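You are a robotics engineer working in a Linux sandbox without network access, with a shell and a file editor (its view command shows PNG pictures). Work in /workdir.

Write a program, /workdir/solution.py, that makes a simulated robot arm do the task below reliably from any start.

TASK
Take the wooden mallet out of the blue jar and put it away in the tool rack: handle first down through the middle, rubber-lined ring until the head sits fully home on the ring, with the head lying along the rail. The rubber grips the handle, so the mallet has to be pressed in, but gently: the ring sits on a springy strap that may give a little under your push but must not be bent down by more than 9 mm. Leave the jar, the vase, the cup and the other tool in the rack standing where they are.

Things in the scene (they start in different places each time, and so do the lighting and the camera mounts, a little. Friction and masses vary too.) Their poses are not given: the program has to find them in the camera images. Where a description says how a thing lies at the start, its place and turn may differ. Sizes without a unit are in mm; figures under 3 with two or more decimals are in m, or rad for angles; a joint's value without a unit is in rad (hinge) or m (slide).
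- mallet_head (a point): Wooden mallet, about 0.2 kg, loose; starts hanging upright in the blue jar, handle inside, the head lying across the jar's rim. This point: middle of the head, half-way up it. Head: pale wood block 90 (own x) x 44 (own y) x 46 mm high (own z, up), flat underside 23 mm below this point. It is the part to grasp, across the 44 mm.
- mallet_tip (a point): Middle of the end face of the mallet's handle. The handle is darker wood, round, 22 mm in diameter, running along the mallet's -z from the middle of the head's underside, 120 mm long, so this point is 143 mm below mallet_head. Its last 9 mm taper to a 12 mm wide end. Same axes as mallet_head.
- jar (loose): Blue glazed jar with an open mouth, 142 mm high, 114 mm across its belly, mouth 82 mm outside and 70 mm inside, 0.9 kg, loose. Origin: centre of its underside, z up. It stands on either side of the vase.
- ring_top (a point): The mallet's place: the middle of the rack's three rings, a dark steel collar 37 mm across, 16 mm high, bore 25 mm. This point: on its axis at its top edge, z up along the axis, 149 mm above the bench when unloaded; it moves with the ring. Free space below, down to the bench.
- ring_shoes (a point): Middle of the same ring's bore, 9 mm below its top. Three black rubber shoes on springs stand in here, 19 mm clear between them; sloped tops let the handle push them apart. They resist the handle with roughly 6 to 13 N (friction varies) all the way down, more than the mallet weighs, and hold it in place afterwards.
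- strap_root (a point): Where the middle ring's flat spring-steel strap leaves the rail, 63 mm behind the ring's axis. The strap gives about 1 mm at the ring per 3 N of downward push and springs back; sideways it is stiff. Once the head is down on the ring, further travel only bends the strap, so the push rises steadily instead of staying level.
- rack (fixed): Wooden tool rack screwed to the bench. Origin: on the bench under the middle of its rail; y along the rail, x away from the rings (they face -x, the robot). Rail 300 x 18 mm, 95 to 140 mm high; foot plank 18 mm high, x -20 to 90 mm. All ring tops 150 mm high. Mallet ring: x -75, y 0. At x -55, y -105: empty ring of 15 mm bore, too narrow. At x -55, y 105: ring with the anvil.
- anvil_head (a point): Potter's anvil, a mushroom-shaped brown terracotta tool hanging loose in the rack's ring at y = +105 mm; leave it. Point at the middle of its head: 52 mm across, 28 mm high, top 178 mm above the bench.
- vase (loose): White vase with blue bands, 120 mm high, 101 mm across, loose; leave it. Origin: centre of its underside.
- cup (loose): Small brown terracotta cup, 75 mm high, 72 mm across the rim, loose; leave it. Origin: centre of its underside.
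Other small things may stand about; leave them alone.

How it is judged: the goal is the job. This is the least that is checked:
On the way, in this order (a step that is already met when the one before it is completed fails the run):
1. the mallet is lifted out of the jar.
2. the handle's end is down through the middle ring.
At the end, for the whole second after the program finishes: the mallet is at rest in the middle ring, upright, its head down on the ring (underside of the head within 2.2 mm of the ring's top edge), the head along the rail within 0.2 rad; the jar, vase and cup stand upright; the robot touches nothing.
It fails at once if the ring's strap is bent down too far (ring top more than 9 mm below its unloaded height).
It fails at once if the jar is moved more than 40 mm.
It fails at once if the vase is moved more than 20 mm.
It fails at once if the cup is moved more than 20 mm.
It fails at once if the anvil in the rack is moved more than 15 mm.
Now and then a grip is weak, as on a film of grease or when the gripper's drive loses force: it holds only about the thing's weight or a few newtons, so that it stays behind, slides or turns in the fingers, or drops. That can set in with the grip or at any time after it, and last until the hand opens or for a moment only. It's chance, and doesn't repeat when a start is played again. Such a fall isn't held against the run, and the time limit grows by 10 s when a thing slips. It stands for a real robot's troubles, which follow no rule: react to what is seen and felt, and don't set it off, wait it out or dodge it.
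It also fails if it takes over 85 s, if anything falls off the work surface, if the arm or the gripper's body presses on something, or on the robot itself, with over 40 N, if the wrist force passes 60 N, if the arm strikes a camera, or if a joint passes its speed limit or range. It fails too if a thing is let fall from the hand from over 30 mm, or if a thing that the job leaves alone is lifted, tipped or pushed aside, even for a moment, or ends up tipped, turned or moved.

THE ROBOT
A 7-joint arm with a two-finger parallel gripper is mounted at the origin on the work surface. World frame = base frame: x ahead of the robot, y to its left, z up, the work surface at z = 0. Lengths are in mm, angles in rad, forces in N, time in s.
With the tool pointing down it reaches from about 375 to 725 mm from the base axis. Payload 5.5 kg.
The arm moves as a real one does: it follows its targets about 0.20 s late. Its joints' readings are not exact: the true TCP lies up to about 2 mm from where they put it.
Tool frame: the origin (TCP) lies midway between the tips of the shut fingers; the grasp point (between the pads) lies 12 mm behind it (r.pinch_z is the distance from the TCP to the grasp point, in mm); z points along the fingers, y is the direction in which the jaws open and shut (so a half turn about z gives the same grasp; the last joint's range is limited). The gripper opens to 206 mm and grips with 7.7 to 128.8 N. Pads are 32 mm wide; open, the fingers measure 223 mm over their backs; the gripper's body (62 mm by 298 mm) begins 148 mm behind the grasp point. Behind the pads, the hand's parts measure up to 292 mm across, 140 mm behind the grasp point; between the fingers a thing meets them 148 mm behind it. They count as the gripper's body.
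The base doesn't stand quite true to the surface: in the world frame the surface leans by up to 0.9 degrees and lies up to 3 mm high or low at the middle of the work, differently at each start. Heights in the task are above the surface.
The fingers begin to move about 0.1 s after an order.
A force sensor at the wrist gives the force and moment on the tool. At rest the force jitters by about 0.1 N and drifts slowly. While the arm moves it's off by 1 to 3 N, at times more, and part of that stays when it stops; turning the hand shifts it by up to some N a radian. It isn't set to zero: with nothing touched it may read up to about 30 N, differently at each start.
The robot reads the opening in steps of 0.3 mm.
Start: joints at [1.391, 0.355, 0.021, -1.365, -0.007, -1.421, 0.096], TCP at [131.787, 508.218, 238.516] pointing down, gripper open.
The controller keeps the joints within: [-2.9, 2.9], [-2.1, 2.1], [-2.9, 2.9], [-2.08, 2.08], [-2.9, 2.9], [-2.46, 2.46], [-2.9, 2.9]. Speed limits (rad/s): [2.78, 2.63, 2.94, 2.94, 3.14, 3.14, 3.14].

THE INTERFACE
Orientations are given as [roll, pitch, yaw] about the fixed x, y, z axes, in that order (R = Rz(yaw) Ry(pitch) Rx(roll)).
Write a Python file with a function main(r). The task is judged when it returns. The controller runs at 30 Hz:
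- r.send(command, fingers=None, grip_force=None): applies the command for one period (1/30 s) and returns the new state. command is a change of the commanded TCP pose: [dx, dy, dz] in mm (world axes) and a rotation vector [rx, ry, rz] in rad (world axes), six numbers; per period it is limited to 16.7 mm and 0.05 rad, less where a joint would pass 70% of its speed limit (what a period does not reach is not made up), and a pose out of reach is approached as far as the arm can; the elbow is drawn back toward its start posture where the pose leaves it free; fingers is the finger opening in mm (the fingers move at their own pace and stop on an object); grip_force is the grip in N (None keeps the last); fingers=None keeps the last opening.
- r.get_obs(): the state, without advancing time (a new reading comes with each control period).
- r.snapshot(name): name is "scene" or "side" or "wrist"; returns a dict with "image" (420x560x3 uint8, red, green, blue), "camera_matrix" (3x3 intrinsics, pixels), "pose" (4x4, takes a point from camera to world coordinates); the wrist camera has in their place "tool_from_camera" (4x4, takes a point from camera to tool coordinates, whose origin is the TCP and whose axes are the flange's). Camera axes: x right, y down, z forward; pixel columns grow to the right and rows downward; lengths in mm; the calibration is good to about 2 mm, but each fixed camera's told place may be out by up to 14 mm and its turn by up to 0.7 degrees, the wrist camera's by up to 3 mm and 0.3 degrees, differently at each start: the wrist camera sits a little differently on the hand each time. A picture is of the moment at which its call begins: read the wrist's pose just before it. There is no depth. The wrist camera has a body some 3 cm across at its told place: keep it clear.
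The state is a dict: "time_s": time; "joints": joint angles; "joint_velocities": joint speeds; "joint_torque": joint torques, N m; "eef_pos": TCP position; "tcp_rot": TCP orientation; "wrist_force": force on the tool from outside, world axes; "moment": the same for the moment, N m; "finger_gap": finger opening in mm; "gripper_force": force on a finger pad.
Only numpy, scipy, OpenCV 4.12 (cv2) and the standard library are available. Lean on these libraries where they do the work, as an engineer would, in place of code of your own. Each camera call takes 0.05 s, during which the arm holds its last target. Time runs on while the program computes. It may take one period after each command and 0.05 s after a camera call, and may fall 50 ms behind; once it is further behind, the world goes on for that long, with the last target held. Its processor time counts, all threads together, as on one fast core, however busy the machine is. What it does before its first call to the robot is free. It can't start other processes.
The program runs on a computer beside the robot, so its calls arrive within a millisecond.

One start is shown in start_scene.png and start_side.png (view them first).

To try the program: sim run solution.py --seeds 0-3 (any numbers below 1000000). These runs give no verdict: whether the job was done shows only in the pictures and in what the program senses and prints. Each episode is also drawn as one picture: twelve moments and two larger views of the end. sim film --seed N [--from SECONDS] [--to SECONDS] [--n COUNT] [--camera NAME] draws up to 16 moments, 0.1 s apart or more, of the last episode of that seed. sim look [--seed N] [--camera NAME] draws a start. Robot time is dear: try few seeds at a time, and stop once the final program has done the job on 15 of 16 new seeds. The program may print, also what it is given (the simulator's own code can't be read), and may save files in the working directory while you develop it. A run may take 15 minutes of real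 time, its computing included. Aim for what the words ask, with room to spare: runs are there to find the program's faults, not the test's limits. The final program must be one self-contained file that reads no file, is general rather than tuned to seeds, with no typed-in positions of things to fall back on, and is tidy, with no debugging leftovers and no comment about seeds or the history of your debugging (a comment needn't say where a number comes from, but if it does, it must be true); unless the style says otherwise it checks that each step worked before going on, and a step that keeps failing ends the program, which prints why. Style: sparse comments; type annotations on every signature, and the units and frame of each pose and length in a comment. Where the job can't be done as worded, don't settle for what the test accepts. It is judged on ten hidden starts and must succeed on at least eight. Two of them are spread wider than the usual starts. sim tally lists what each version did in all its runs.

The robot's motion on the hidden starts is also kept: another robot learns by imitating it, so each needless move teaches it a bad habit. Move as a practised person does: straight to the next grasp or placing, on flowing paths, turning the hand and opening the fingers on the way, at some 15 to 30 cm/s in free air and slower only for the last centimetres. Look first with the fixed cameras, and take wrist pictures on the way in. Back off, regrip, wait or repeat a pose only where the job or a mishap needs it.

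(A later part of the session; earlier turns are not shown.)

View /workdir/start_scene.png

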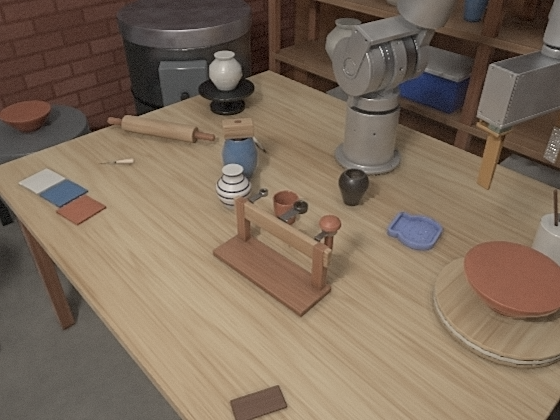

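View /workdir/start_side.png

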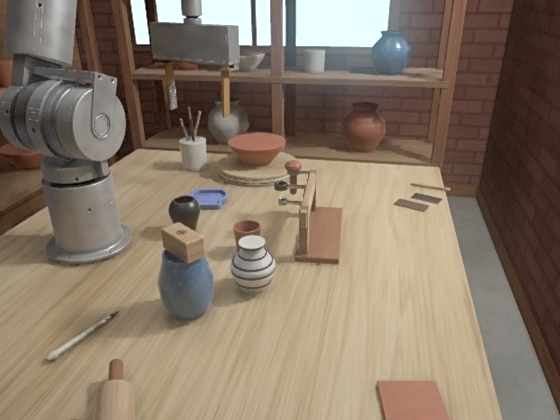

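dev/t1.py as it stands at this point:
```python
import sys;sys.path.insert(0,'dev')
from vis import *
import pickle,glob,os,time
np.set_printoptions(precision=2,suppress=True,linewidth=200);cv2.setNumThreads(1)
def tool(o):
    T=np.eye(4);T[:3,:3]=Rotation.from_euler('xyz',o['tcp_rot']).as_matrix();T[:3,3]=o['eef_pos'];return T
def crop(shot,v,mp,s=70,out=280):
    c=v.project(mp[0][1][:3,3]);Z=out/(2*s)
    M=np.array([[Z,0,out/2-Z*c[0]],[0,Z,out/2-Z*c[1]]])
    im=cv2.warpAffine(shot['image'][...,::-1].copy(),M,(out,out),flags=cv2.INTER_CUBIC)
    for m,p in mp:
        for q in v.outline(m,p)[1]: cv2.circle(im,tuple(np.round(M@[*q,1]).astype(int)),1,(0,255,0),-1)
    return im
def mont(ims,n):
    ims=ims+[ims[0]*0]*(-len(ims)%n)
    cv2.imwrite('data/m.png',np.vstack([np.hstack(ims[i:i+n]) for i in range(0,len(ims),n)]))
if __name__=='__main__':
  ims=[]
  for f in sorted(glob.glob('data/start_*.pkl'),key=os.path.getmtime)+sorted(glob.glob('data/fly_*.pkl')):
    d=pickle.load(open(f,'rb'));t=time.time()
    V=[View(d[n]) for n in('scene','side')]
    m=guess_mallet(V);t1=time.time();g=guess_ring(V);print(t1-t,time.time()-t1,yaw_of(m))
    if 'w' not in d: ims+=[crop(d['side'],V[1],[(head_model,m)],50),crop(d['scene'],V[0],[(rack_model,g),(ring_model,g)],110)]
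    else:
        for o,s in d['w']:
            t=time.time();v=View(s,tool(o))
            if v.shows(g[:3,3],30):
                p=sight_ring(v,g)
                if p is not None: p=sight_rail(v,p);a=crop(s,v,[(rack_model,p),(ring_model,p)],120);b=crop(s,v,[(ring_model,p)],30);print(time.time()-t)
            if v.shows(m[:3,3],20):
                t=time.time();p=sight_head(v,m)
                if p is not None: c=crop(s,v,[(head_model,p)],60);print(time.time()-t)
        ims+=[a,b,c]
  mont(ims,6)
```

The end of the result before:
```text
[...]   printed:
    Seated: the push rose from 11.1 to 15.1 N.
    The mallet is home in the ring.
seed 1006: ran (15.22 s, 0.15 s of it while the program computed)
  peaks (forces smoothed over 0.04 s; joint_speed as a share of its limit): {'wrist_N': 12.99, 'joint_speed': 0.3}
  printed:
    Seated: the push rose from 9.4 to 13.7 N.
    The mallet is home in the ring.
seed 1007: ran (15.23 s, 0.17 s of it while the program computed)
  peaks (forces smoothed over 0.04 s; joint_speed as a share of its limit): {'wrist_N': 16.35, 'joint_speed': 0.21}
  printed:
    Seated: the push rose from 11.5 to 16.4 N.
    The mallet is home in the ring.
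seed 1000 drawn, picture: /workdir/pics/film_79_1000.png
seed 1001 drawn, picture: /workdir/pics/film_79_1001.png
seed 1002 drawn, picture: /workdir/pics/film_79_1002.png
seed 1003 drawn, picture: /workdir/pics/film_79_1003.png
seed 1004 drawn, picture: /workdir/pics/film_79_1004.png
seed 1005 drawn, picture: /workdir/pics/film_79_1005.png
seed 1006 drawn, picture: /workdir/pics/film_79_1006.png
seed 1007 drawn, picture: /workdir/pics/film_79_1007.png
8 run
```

```bash
cd /workdir; sim run solution.py --seeds 1008-1015 | grep -v -e drawn -e printed; python3 - <<'E'
import cv2,glob,numpy as np
ims=[]
for s in range(1000,1016):
    im=cv2.imread(sorted(glob.glob(f'pics/film_*_{s}.png'))[-1])
    a=np.hstack([im[720:1100,220:400],im[720:1100,780:1070]]);cv2.putText(a,str(s),(5,370),0,.7,(0,255,255),2);ims.append(a)
cv2.imwrite('data/m.png',np.vstack([np.hstack(ims[i:i+4]) for i in range(0,16,4)]))
E
```

View /workdir/data/m.png

View /workdir/pics/film_79_1001.png

```text
seed 1008: ran (16.02 s, 0.16 s of it while the program computed)
  peaks (forces smoothed over 0.04 s; joint_speed as a share of its limit): {'wrist_N': 13.27, 'joint_speed': 0.22}
    Seated: the push rose from 8.9 to 13.6 N.
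    The mallet is home in the ring.
seed 1009: ran (19.12 s, 0.15 s of it while the program computed)
  peaks (forces smoothed over 0.04 s; joint_speed as a share of its limit): {'wrist_N': 15.93, 'joint_speed': 0.25}
    Mishap: the mallet moved in the fingers.
    Seated: the push rose from 11.8 to 16.0 N.
    The mallet is home in the ring.
seed 1010: ran (16.77 s, 0.16 s of it while the program computed)
  peaks (forces smoothed over 0.04 s; joint_speed as a share of its limit): {'wrist_N': 13.3, 'joint_speed': 0.28}
    Seated: the push rose from 9.9 to 13.8 N.
    The mallet is home in the ring.
seed 1011: ran (15.08 s, 0.15 s of it while the program computed)
  peaks (forces smoothed over 0.04 s; joint_speed as a share of its limit): {'wrist_N': 14.99, 'joint_speed': 0.34}
    Seated: the push rose from 11.1 to 15.5 N.
    The mallet is home in the ring.
seed 1012: ran (16.81 s, 0.16 s of it while the program computed)
  peaks (forces smoothed over 0.04 s; joint_speed as a share of its limit): {'wrist_N': 12.8, 'joint_speed': 0.34}
    Seated: the push rose from 9.6 to 14.1 N.
    The mallet is home in the ring.
seed 1013: ran (15.11 s, 0.14 s of it while the program computed)
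  peaks (forces smoothed over 0.04 s; joint_speed as a share of its limit): {'wrist_N': 15.0, 'joint_speed': 0.21}
    Seated: the push rose from 11.9 to 15.6 N.
    The mallet is home in the ring.
seed 1014: ran (18.9 s, 0.17 s of it while the program computed)
  peaks (forces smoothed over 0.04 s; joint_speed as a share of its limit): {'wrist_N': 12.87, 'joint_speed': 0.24}
    Mishap: the mallet moved in the fingers.
    Seated: the push rose from 10.1 to 13.7 N.
    The mallet is home in the ring.
seed 1015: ran (15.94 s, 0.16 s of it while the program computed)
  peaks (forces smoothed over 0.04 s; joint_speed as a share of its limit): {'wrist_N': 16.0, 'joint_speed': 0.31}
    Seated: the push rose from 8.5 to 12.3 N.
    The mallet is home in the ring.
8 run
```

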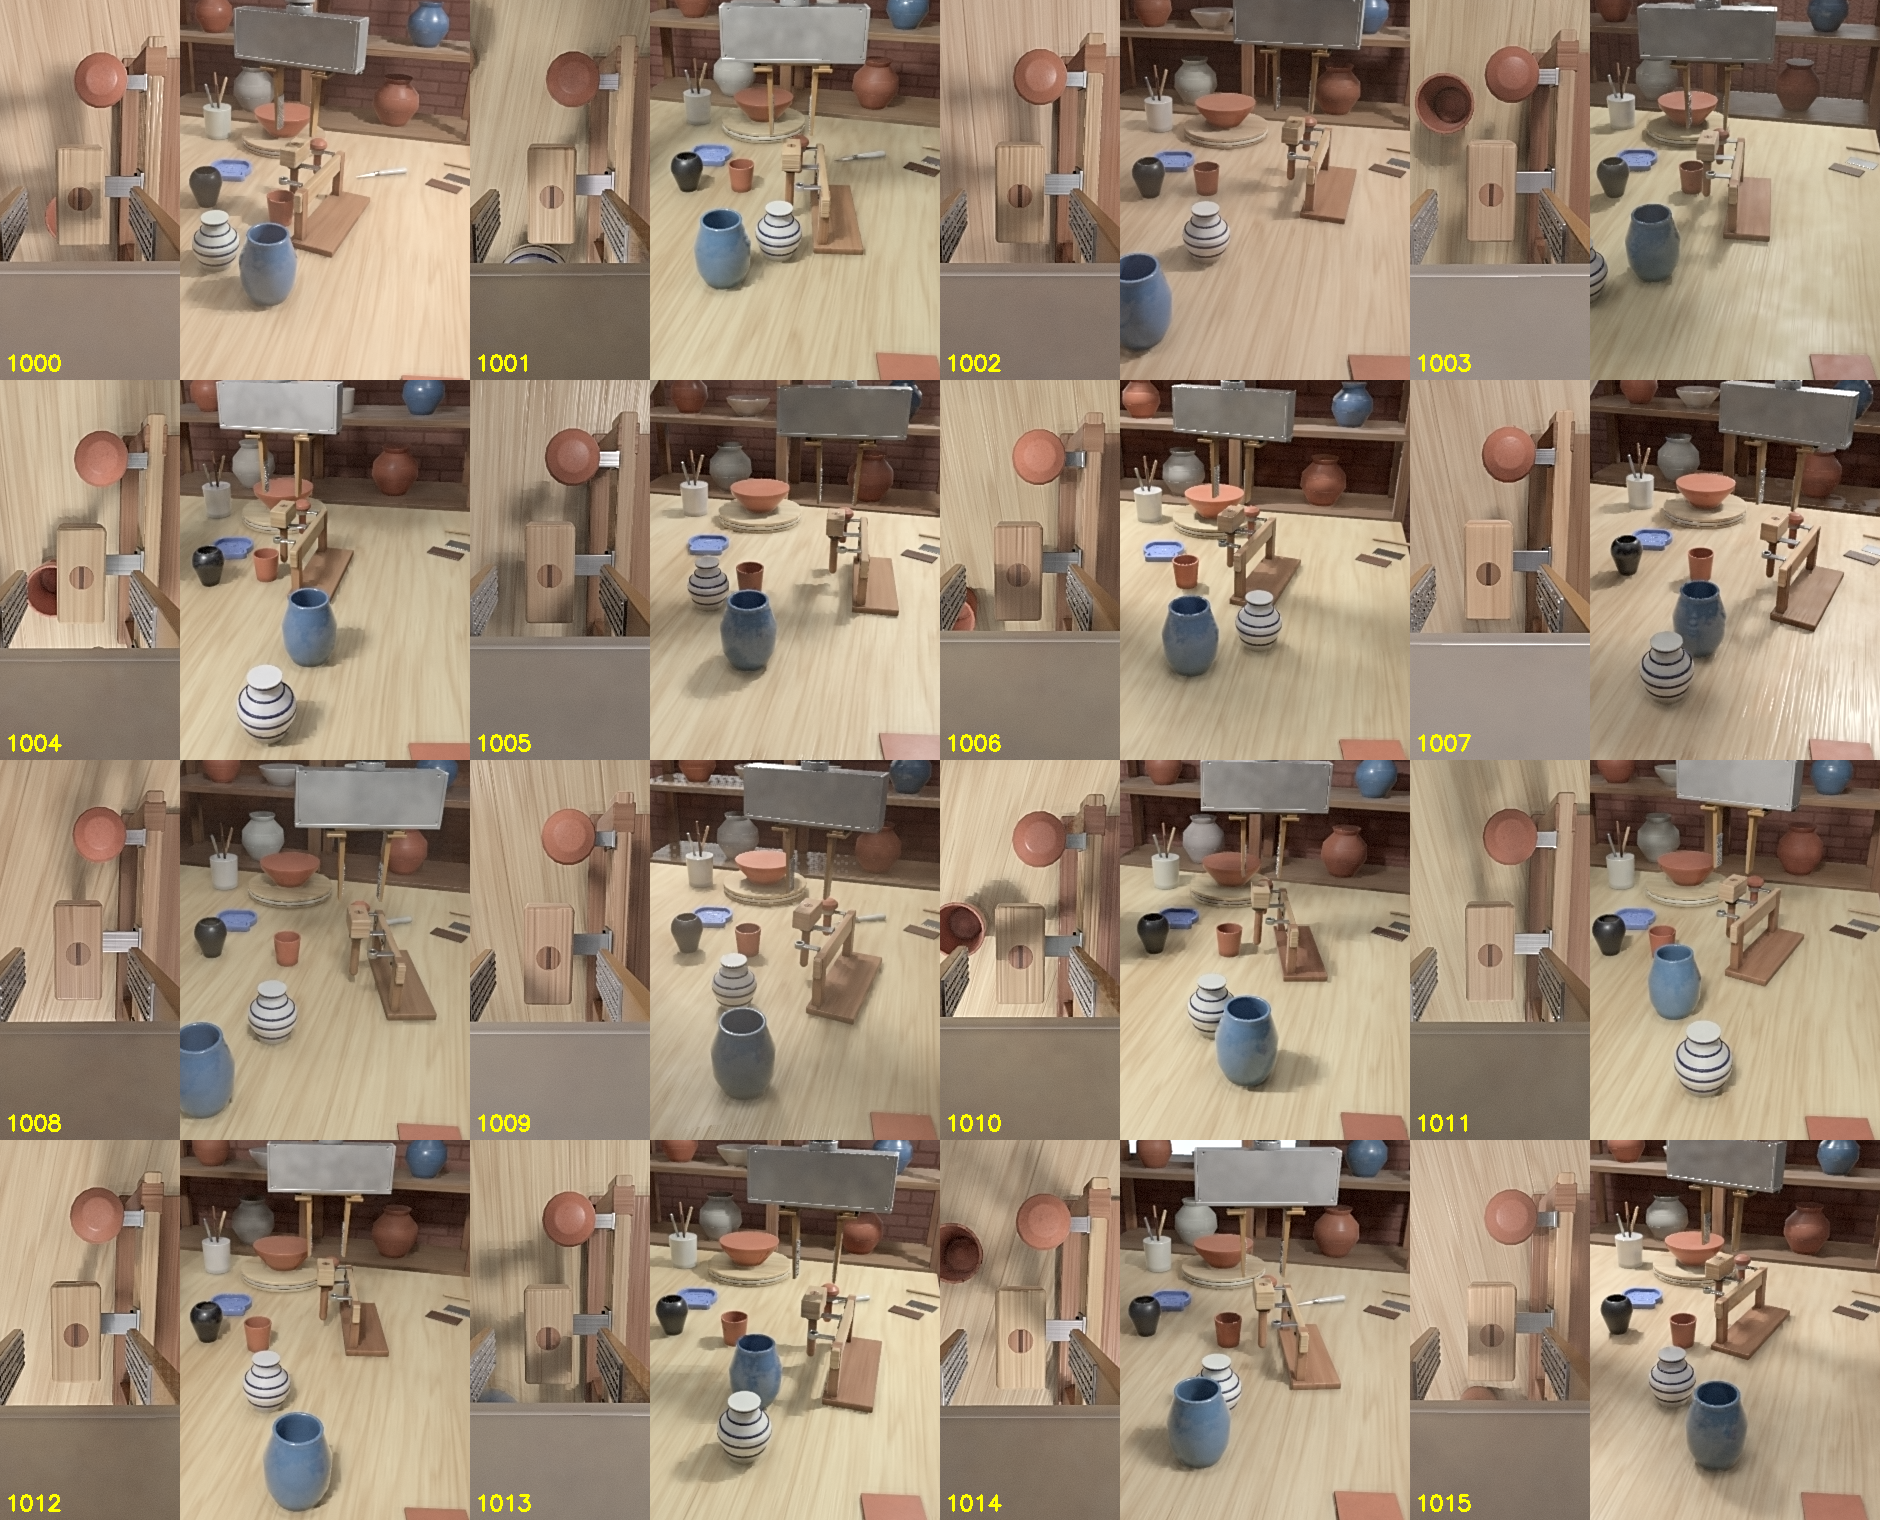

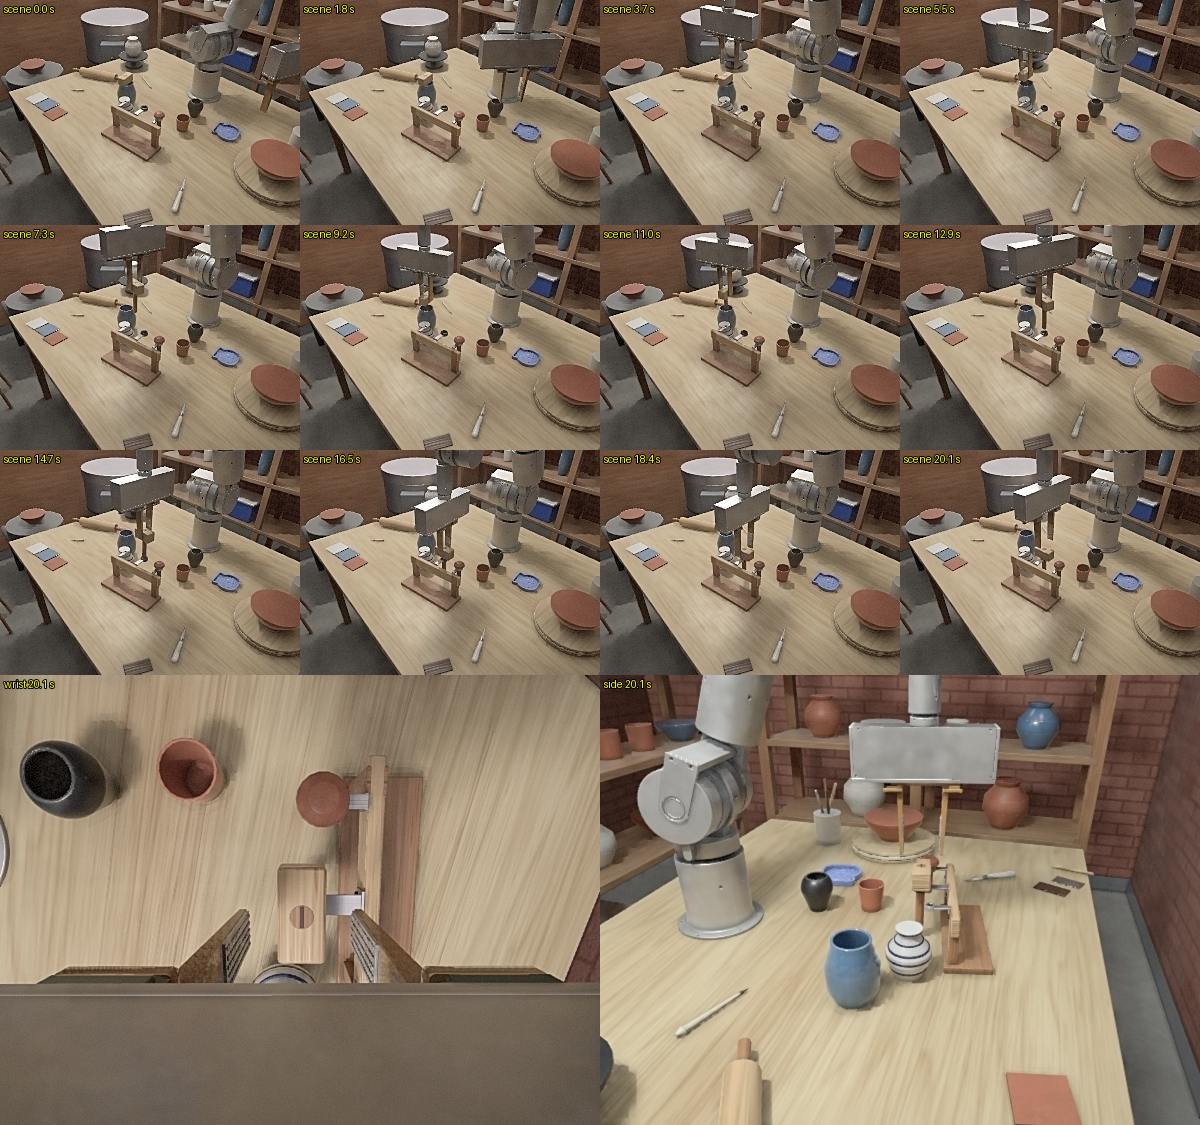

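```bash
cd /workdir; a=$(sim film --seed 1001 --from 5.4 --to 7.4 --n 8 --camera wrist | grep -o '/workdir.*png'); b=$(sim film --seed 1009 --from 5 --to 16 --n 16 --camera wrist| grep -o '/workdir.*png'); c=$(sim film --seed 1014 --from 5 --to 16 --n 16 --camera wrist| grep -o '/workdir.*png'); python3 - $a $b $c <<'E'
import cv2,sys,numpy as np
T=[]
for f,n in zip(sys.argv[1:],(8,16,16)):
    im=cv2.imread(f);print(im.shape);w=im.shape[1]//4;h=w*3//4
    for i in range(n):
        t=cv2.resize(im[i//4*h:(i//4+1)*h,i%4*w:(i%4+1)*w],(1120,840),interpolation=cv2.INTER_CUBIC)[280:600,464:664].copy();t[205,::3]=(0,255,0);T.append(t)
cv2.imwrite('data/m.png',np.vstack([np.hstack(T[i:i+8]) for i in range(0,40,8)]))
E
sim tally | tail -4; grep -n -i -e seed -e '#D' -e 'open(' solution.py; sed -n 1,50p solution.py
```

View /workdir/data/m.png

```text
(900, 1200, 3)
(900, 1200, 3)
(900, 1200, 3)
version 13, dev/dbgf.py: 1 runs, on seeds 13; peak wrist force 24 N, highest fall 4 mm, largest shift of a thing to be left alone 0 mm
version 14, dev/dbg.py: 2 runs, on seeds 13,15; peak wrist force 27 N, highest fall 1 mm, largest shift of a thing to be left alone 0 mm
version 15, dev/dbg.py: 6 runs, on seeds 20-25; peak wrist force 16 N, highest fall 0 mm, largest shift of a thing to be left alone 0 mm
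version 16, solution.py as it stands: 16 runs, on seeds 1000-1015; peak wrist force 17 N, highest fall 3 mm, largest shift of a thing to be left alone 0 mm
"""Take the mallet out of the jar and press it home in the rack's middle ring.

Lengths are in mm, angles in rad, forces in N and times in s. A pose is a 4x4 matrix
that takes a thing's own frame to the world frame, unless its comment names another.
"""
from collections.abc import Callable, Iterator
from typing import Any

import cv2
import numpy as np
from scipy.interpolate import BSpline
from scipy.optimize import least_squares
from scipy.spatial.transform import Rotation, Slerp

Array = np.ndarray
# Edge points (mm) and their unit tangents, each Nx3, in a thing's own frame.
Edges = tuple[Array, Array]
# Gives the edges that can be seen from an eye point (mm, the thing's own frame).
Model = Callable[[Array], Edges]

UP = np.array([0.0, 0.0, 1.0])
HEAD_HALF = np.array([45.0, 22.0, 23.0])  # mm, mallet frame (origin in mid-head)
HEAD_BEVEL, RING_BEVEL = 0.6, 0.9  # mm by which the outlines look set in
TIP = np.array([0.0, 0.0, -143.0])  # mm, mallet frame
HANDLE_RADIUS = 11.0  # mm
JAR_HEIGHT, JAR_RADIUS = 142.0, 57.0  # mm
RING_RADIUS, RING_DEPTH = 18.5, 16.0  # mm
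RING_TOP = np.array([-75.0, 0.0, 149.0])  # mm, rack frame; origin of the ring frame
ANVIL = np.array([-55.0, 105.0, 164.0])  # mm, rack frame
SEARCH_REACH = (300.0, 800.0)  # mm from the base axis
WRIST_ROWS = 272  # px; the gripper's body fills the wrist picture below this row

PERIOD = 1 / 30  # s
CRUISE, ACCELERATION, TURN_RATE = 270.0, 600.0, 1.2  # mm/s, mm/s^2, rad/s
OPENING, REGRIP_OPENING = 80.0, 58.0  # mm
SOFT_GRIP, FIRM_GRIP, HARD_GRIP = 8.0, 55.0, 120.0  # N
HEAD_WIDTH, HANDLE_LENGTH = 44.0, 120.0  # mm
SHOE_DEPTH = 10.0  # mm of handle in the ring when the shoes are first felt
MOST_FRICTION, SEATING_RISE, MOST_PUSH = 13.0, 3.5, 23.0  # N
ENTRY_TWIST = 0.25  # rad of the hand's turn kept back to work the handle past the shoes
ATTEMPTS = 5
GRASP_DEPTH = 10.0  # mm from mid-head down to the fingertips


class Failure(Exception):
    """A step did not work and cannot be put right."""


def make_pose(position: Array, yaw: float = 0.0, roll: float = 0.0) -> Array:
    # position: mm, in the frame that the pose leads to
```

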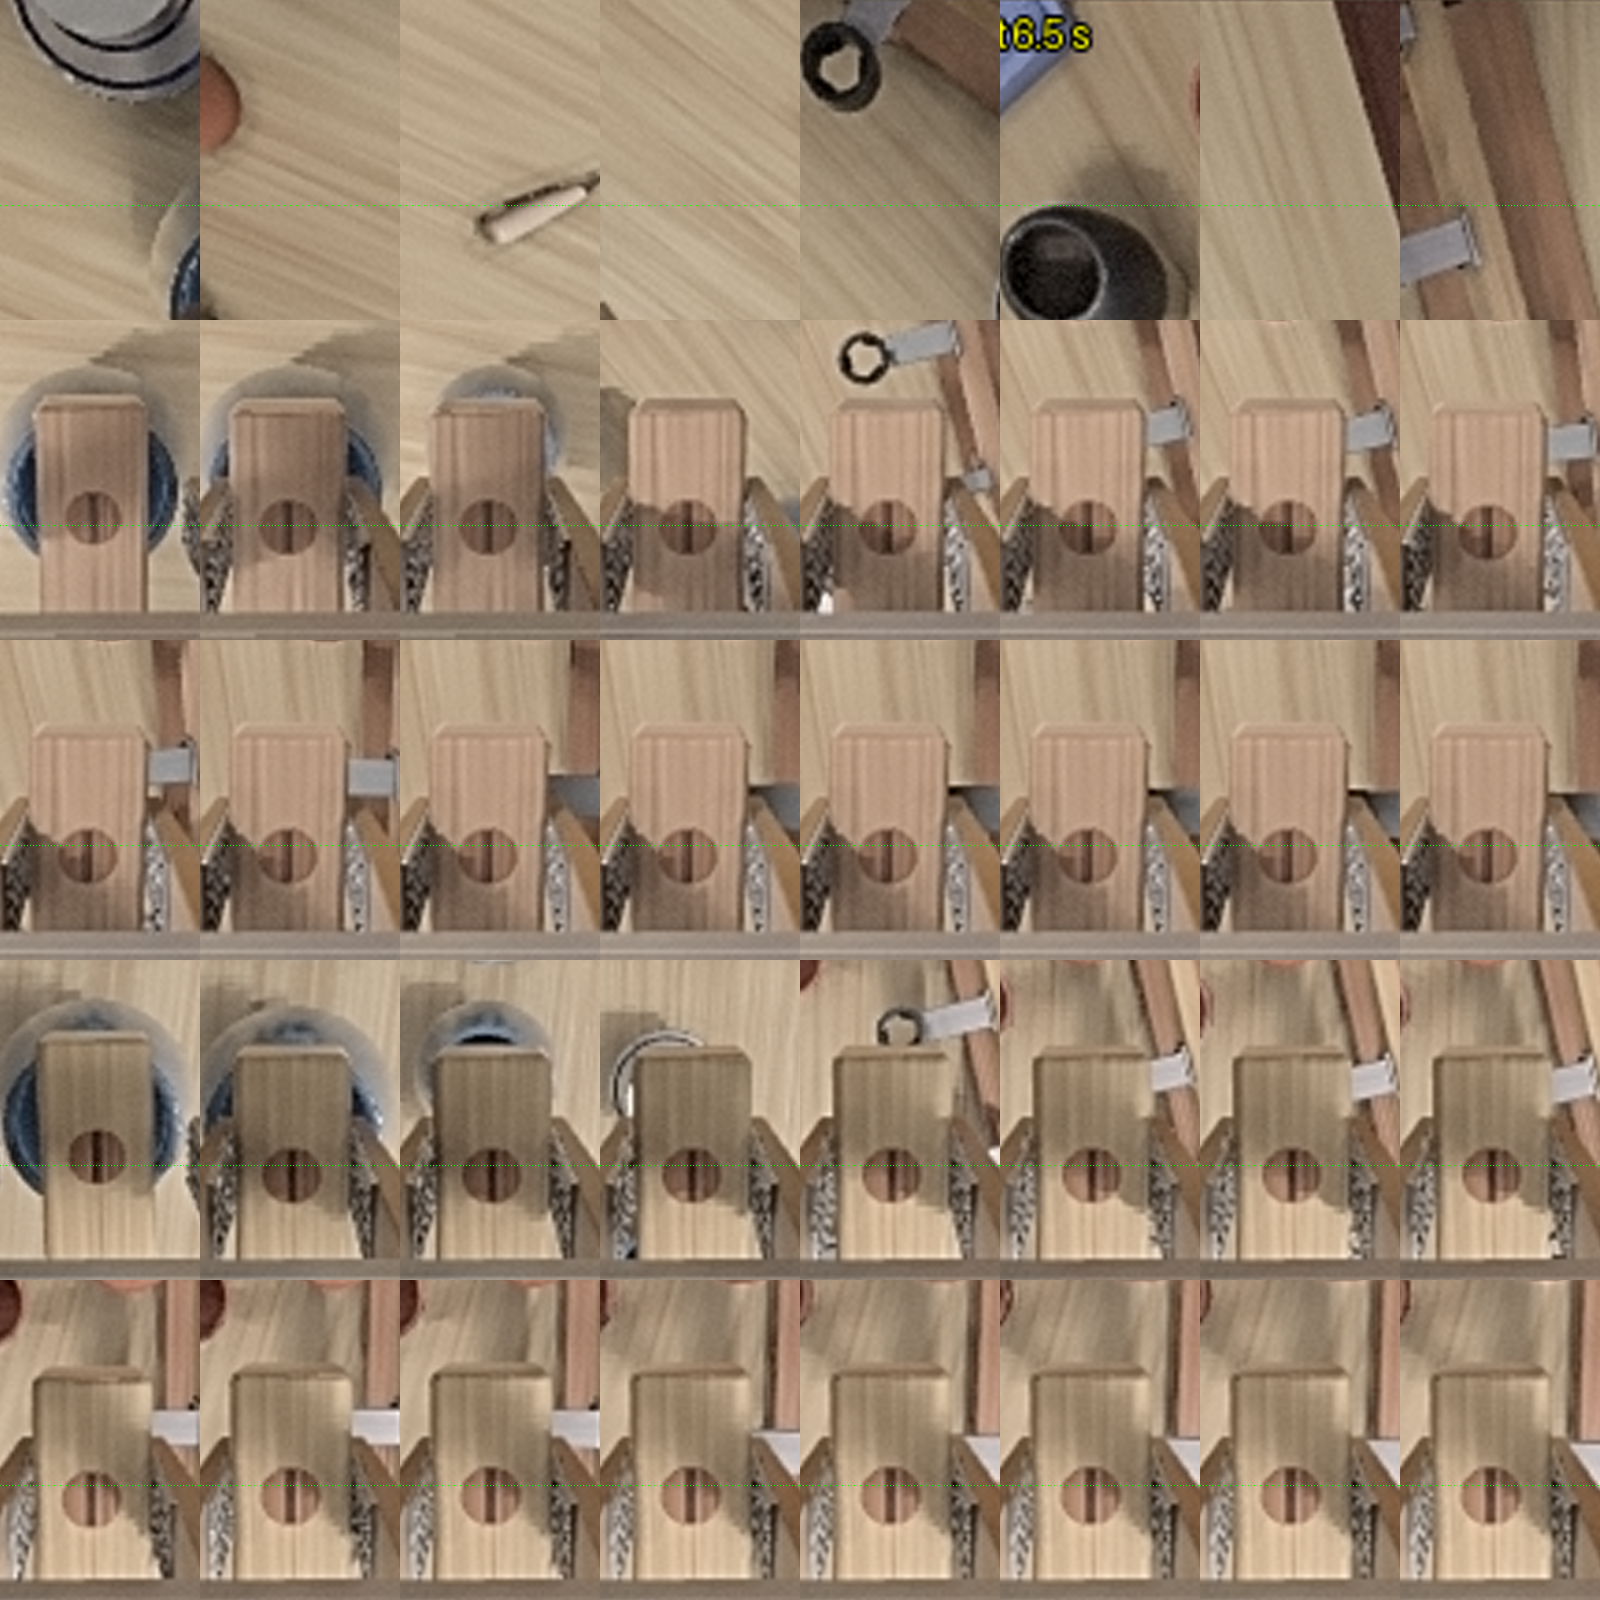

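```bash
cd /workdir; a=$(sim film --seed 1001 --from 5.4 --to 7.4 --n 16 --camera wrist | grep -o '/workdir.*png'); python3 - $a <<'E'
import cv2,sys,numpy as np
T=[];im=cv2.imread(sys.argv[1]);w=300;h=225
for i in range(16):
    t=cv2.resize(im[i//4*h:(i//4+1)*h,i%4*w:(i%4+1)*w],(1120,840),interpolation=cv2.INTER_CUBIC)[280:600,464:664].copy();t[205,::3]=(0,255,0);T.append(t)
cv2.imwrite('data/m.png',np.vstack([np.hstack(T[i:i+8]) for i in (0,8)]))
E
sim tally
```

View /workdir/data/m.png

```text
versions 1-4: 47 runs
version 5, dev/dbg.py: 8 runs, on seeds 4-11; peak wrist force 19 N, highest fall 0 mm, largest shift of a thing to be left alone 0 mm
version 6, dev/dbgf.py: 1 runs, on seeds 12; peak wrist force 81 N, highest fall 23 mm, largest shift of a thing to be left alone 1 mm
version 7, dev/dbgf.py: 1 runs, on seeds 9; peak wrist force 17 N, highest fall 0 mm, largest shift of a thing to be left alone 0 mm
version 8, dev/dbgf.py: 1 runs, on seeds 14; peak wrist force 14 N, highest fall 0 mm, largest shift of a thing to be left alone 0 mm
version 9, dev/dbgf.py: 1 runs, on seeds 15; peak wrist force 4 N, highest fall 120 mm, largest shift of a thing to be left alone 0 mm
version 10, dev/dbgf.py: 1 runs, on seeds 12; peak wrist force 30 N, highest fall 28 mm, largest shift of a thing to be left alone 0 mm
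version 11, dev/dbgf.py: 1 runs, on seeds 9; peak wrist force 26 N, highest fall 0 mm, largest shift of a thing to be left alone 0 mm
version 12, dev/dbgf.py: 1 runs, on seeds 15; peak wrist force 16 N, highest fall 1 mm, largest shift of a thing to be left alone 0 mm
version 13, dev/dbgf.py: 1 runs, on seeds 13; peak wrist force 24 N, highest fall 4 mm, largest shift of a thing to be left alone 0 mm
version 14, dev/dbg.py: 2 runs, on seeds 13,15; peak wrist force 27 N, highest fall 1 mm, largest shift of a thing to be left alone 0 mm
version 15, dev/dbg.py: 6 runs, on seeds 20-25; peak wrist force 16 N, highest fall 0 mm, largest shift of a thing to be left alone 0 mm
version 16, solution.py as it stands: 16 runs, on seeds 1000-1015; peak wrist force 17 N, highest fall 3 mm, largest shift of a thing to be left alone 0 mm
```

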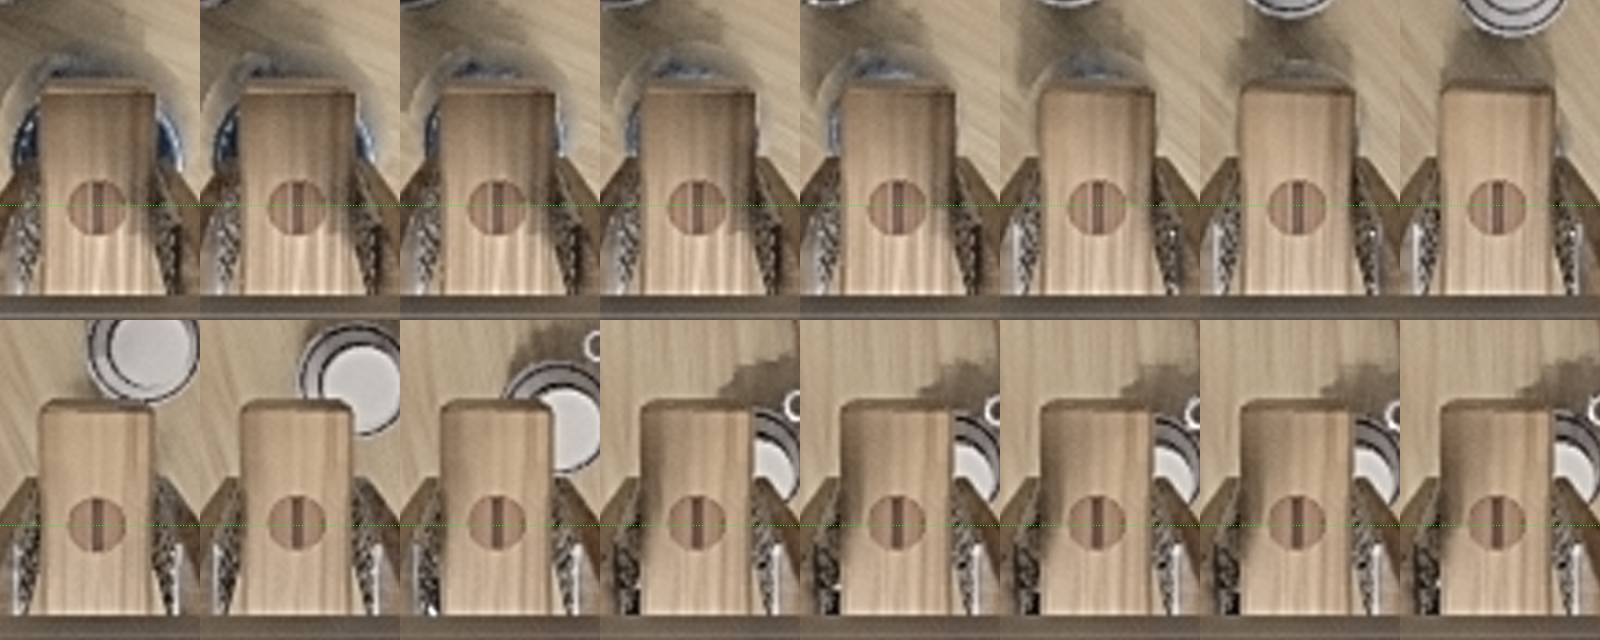

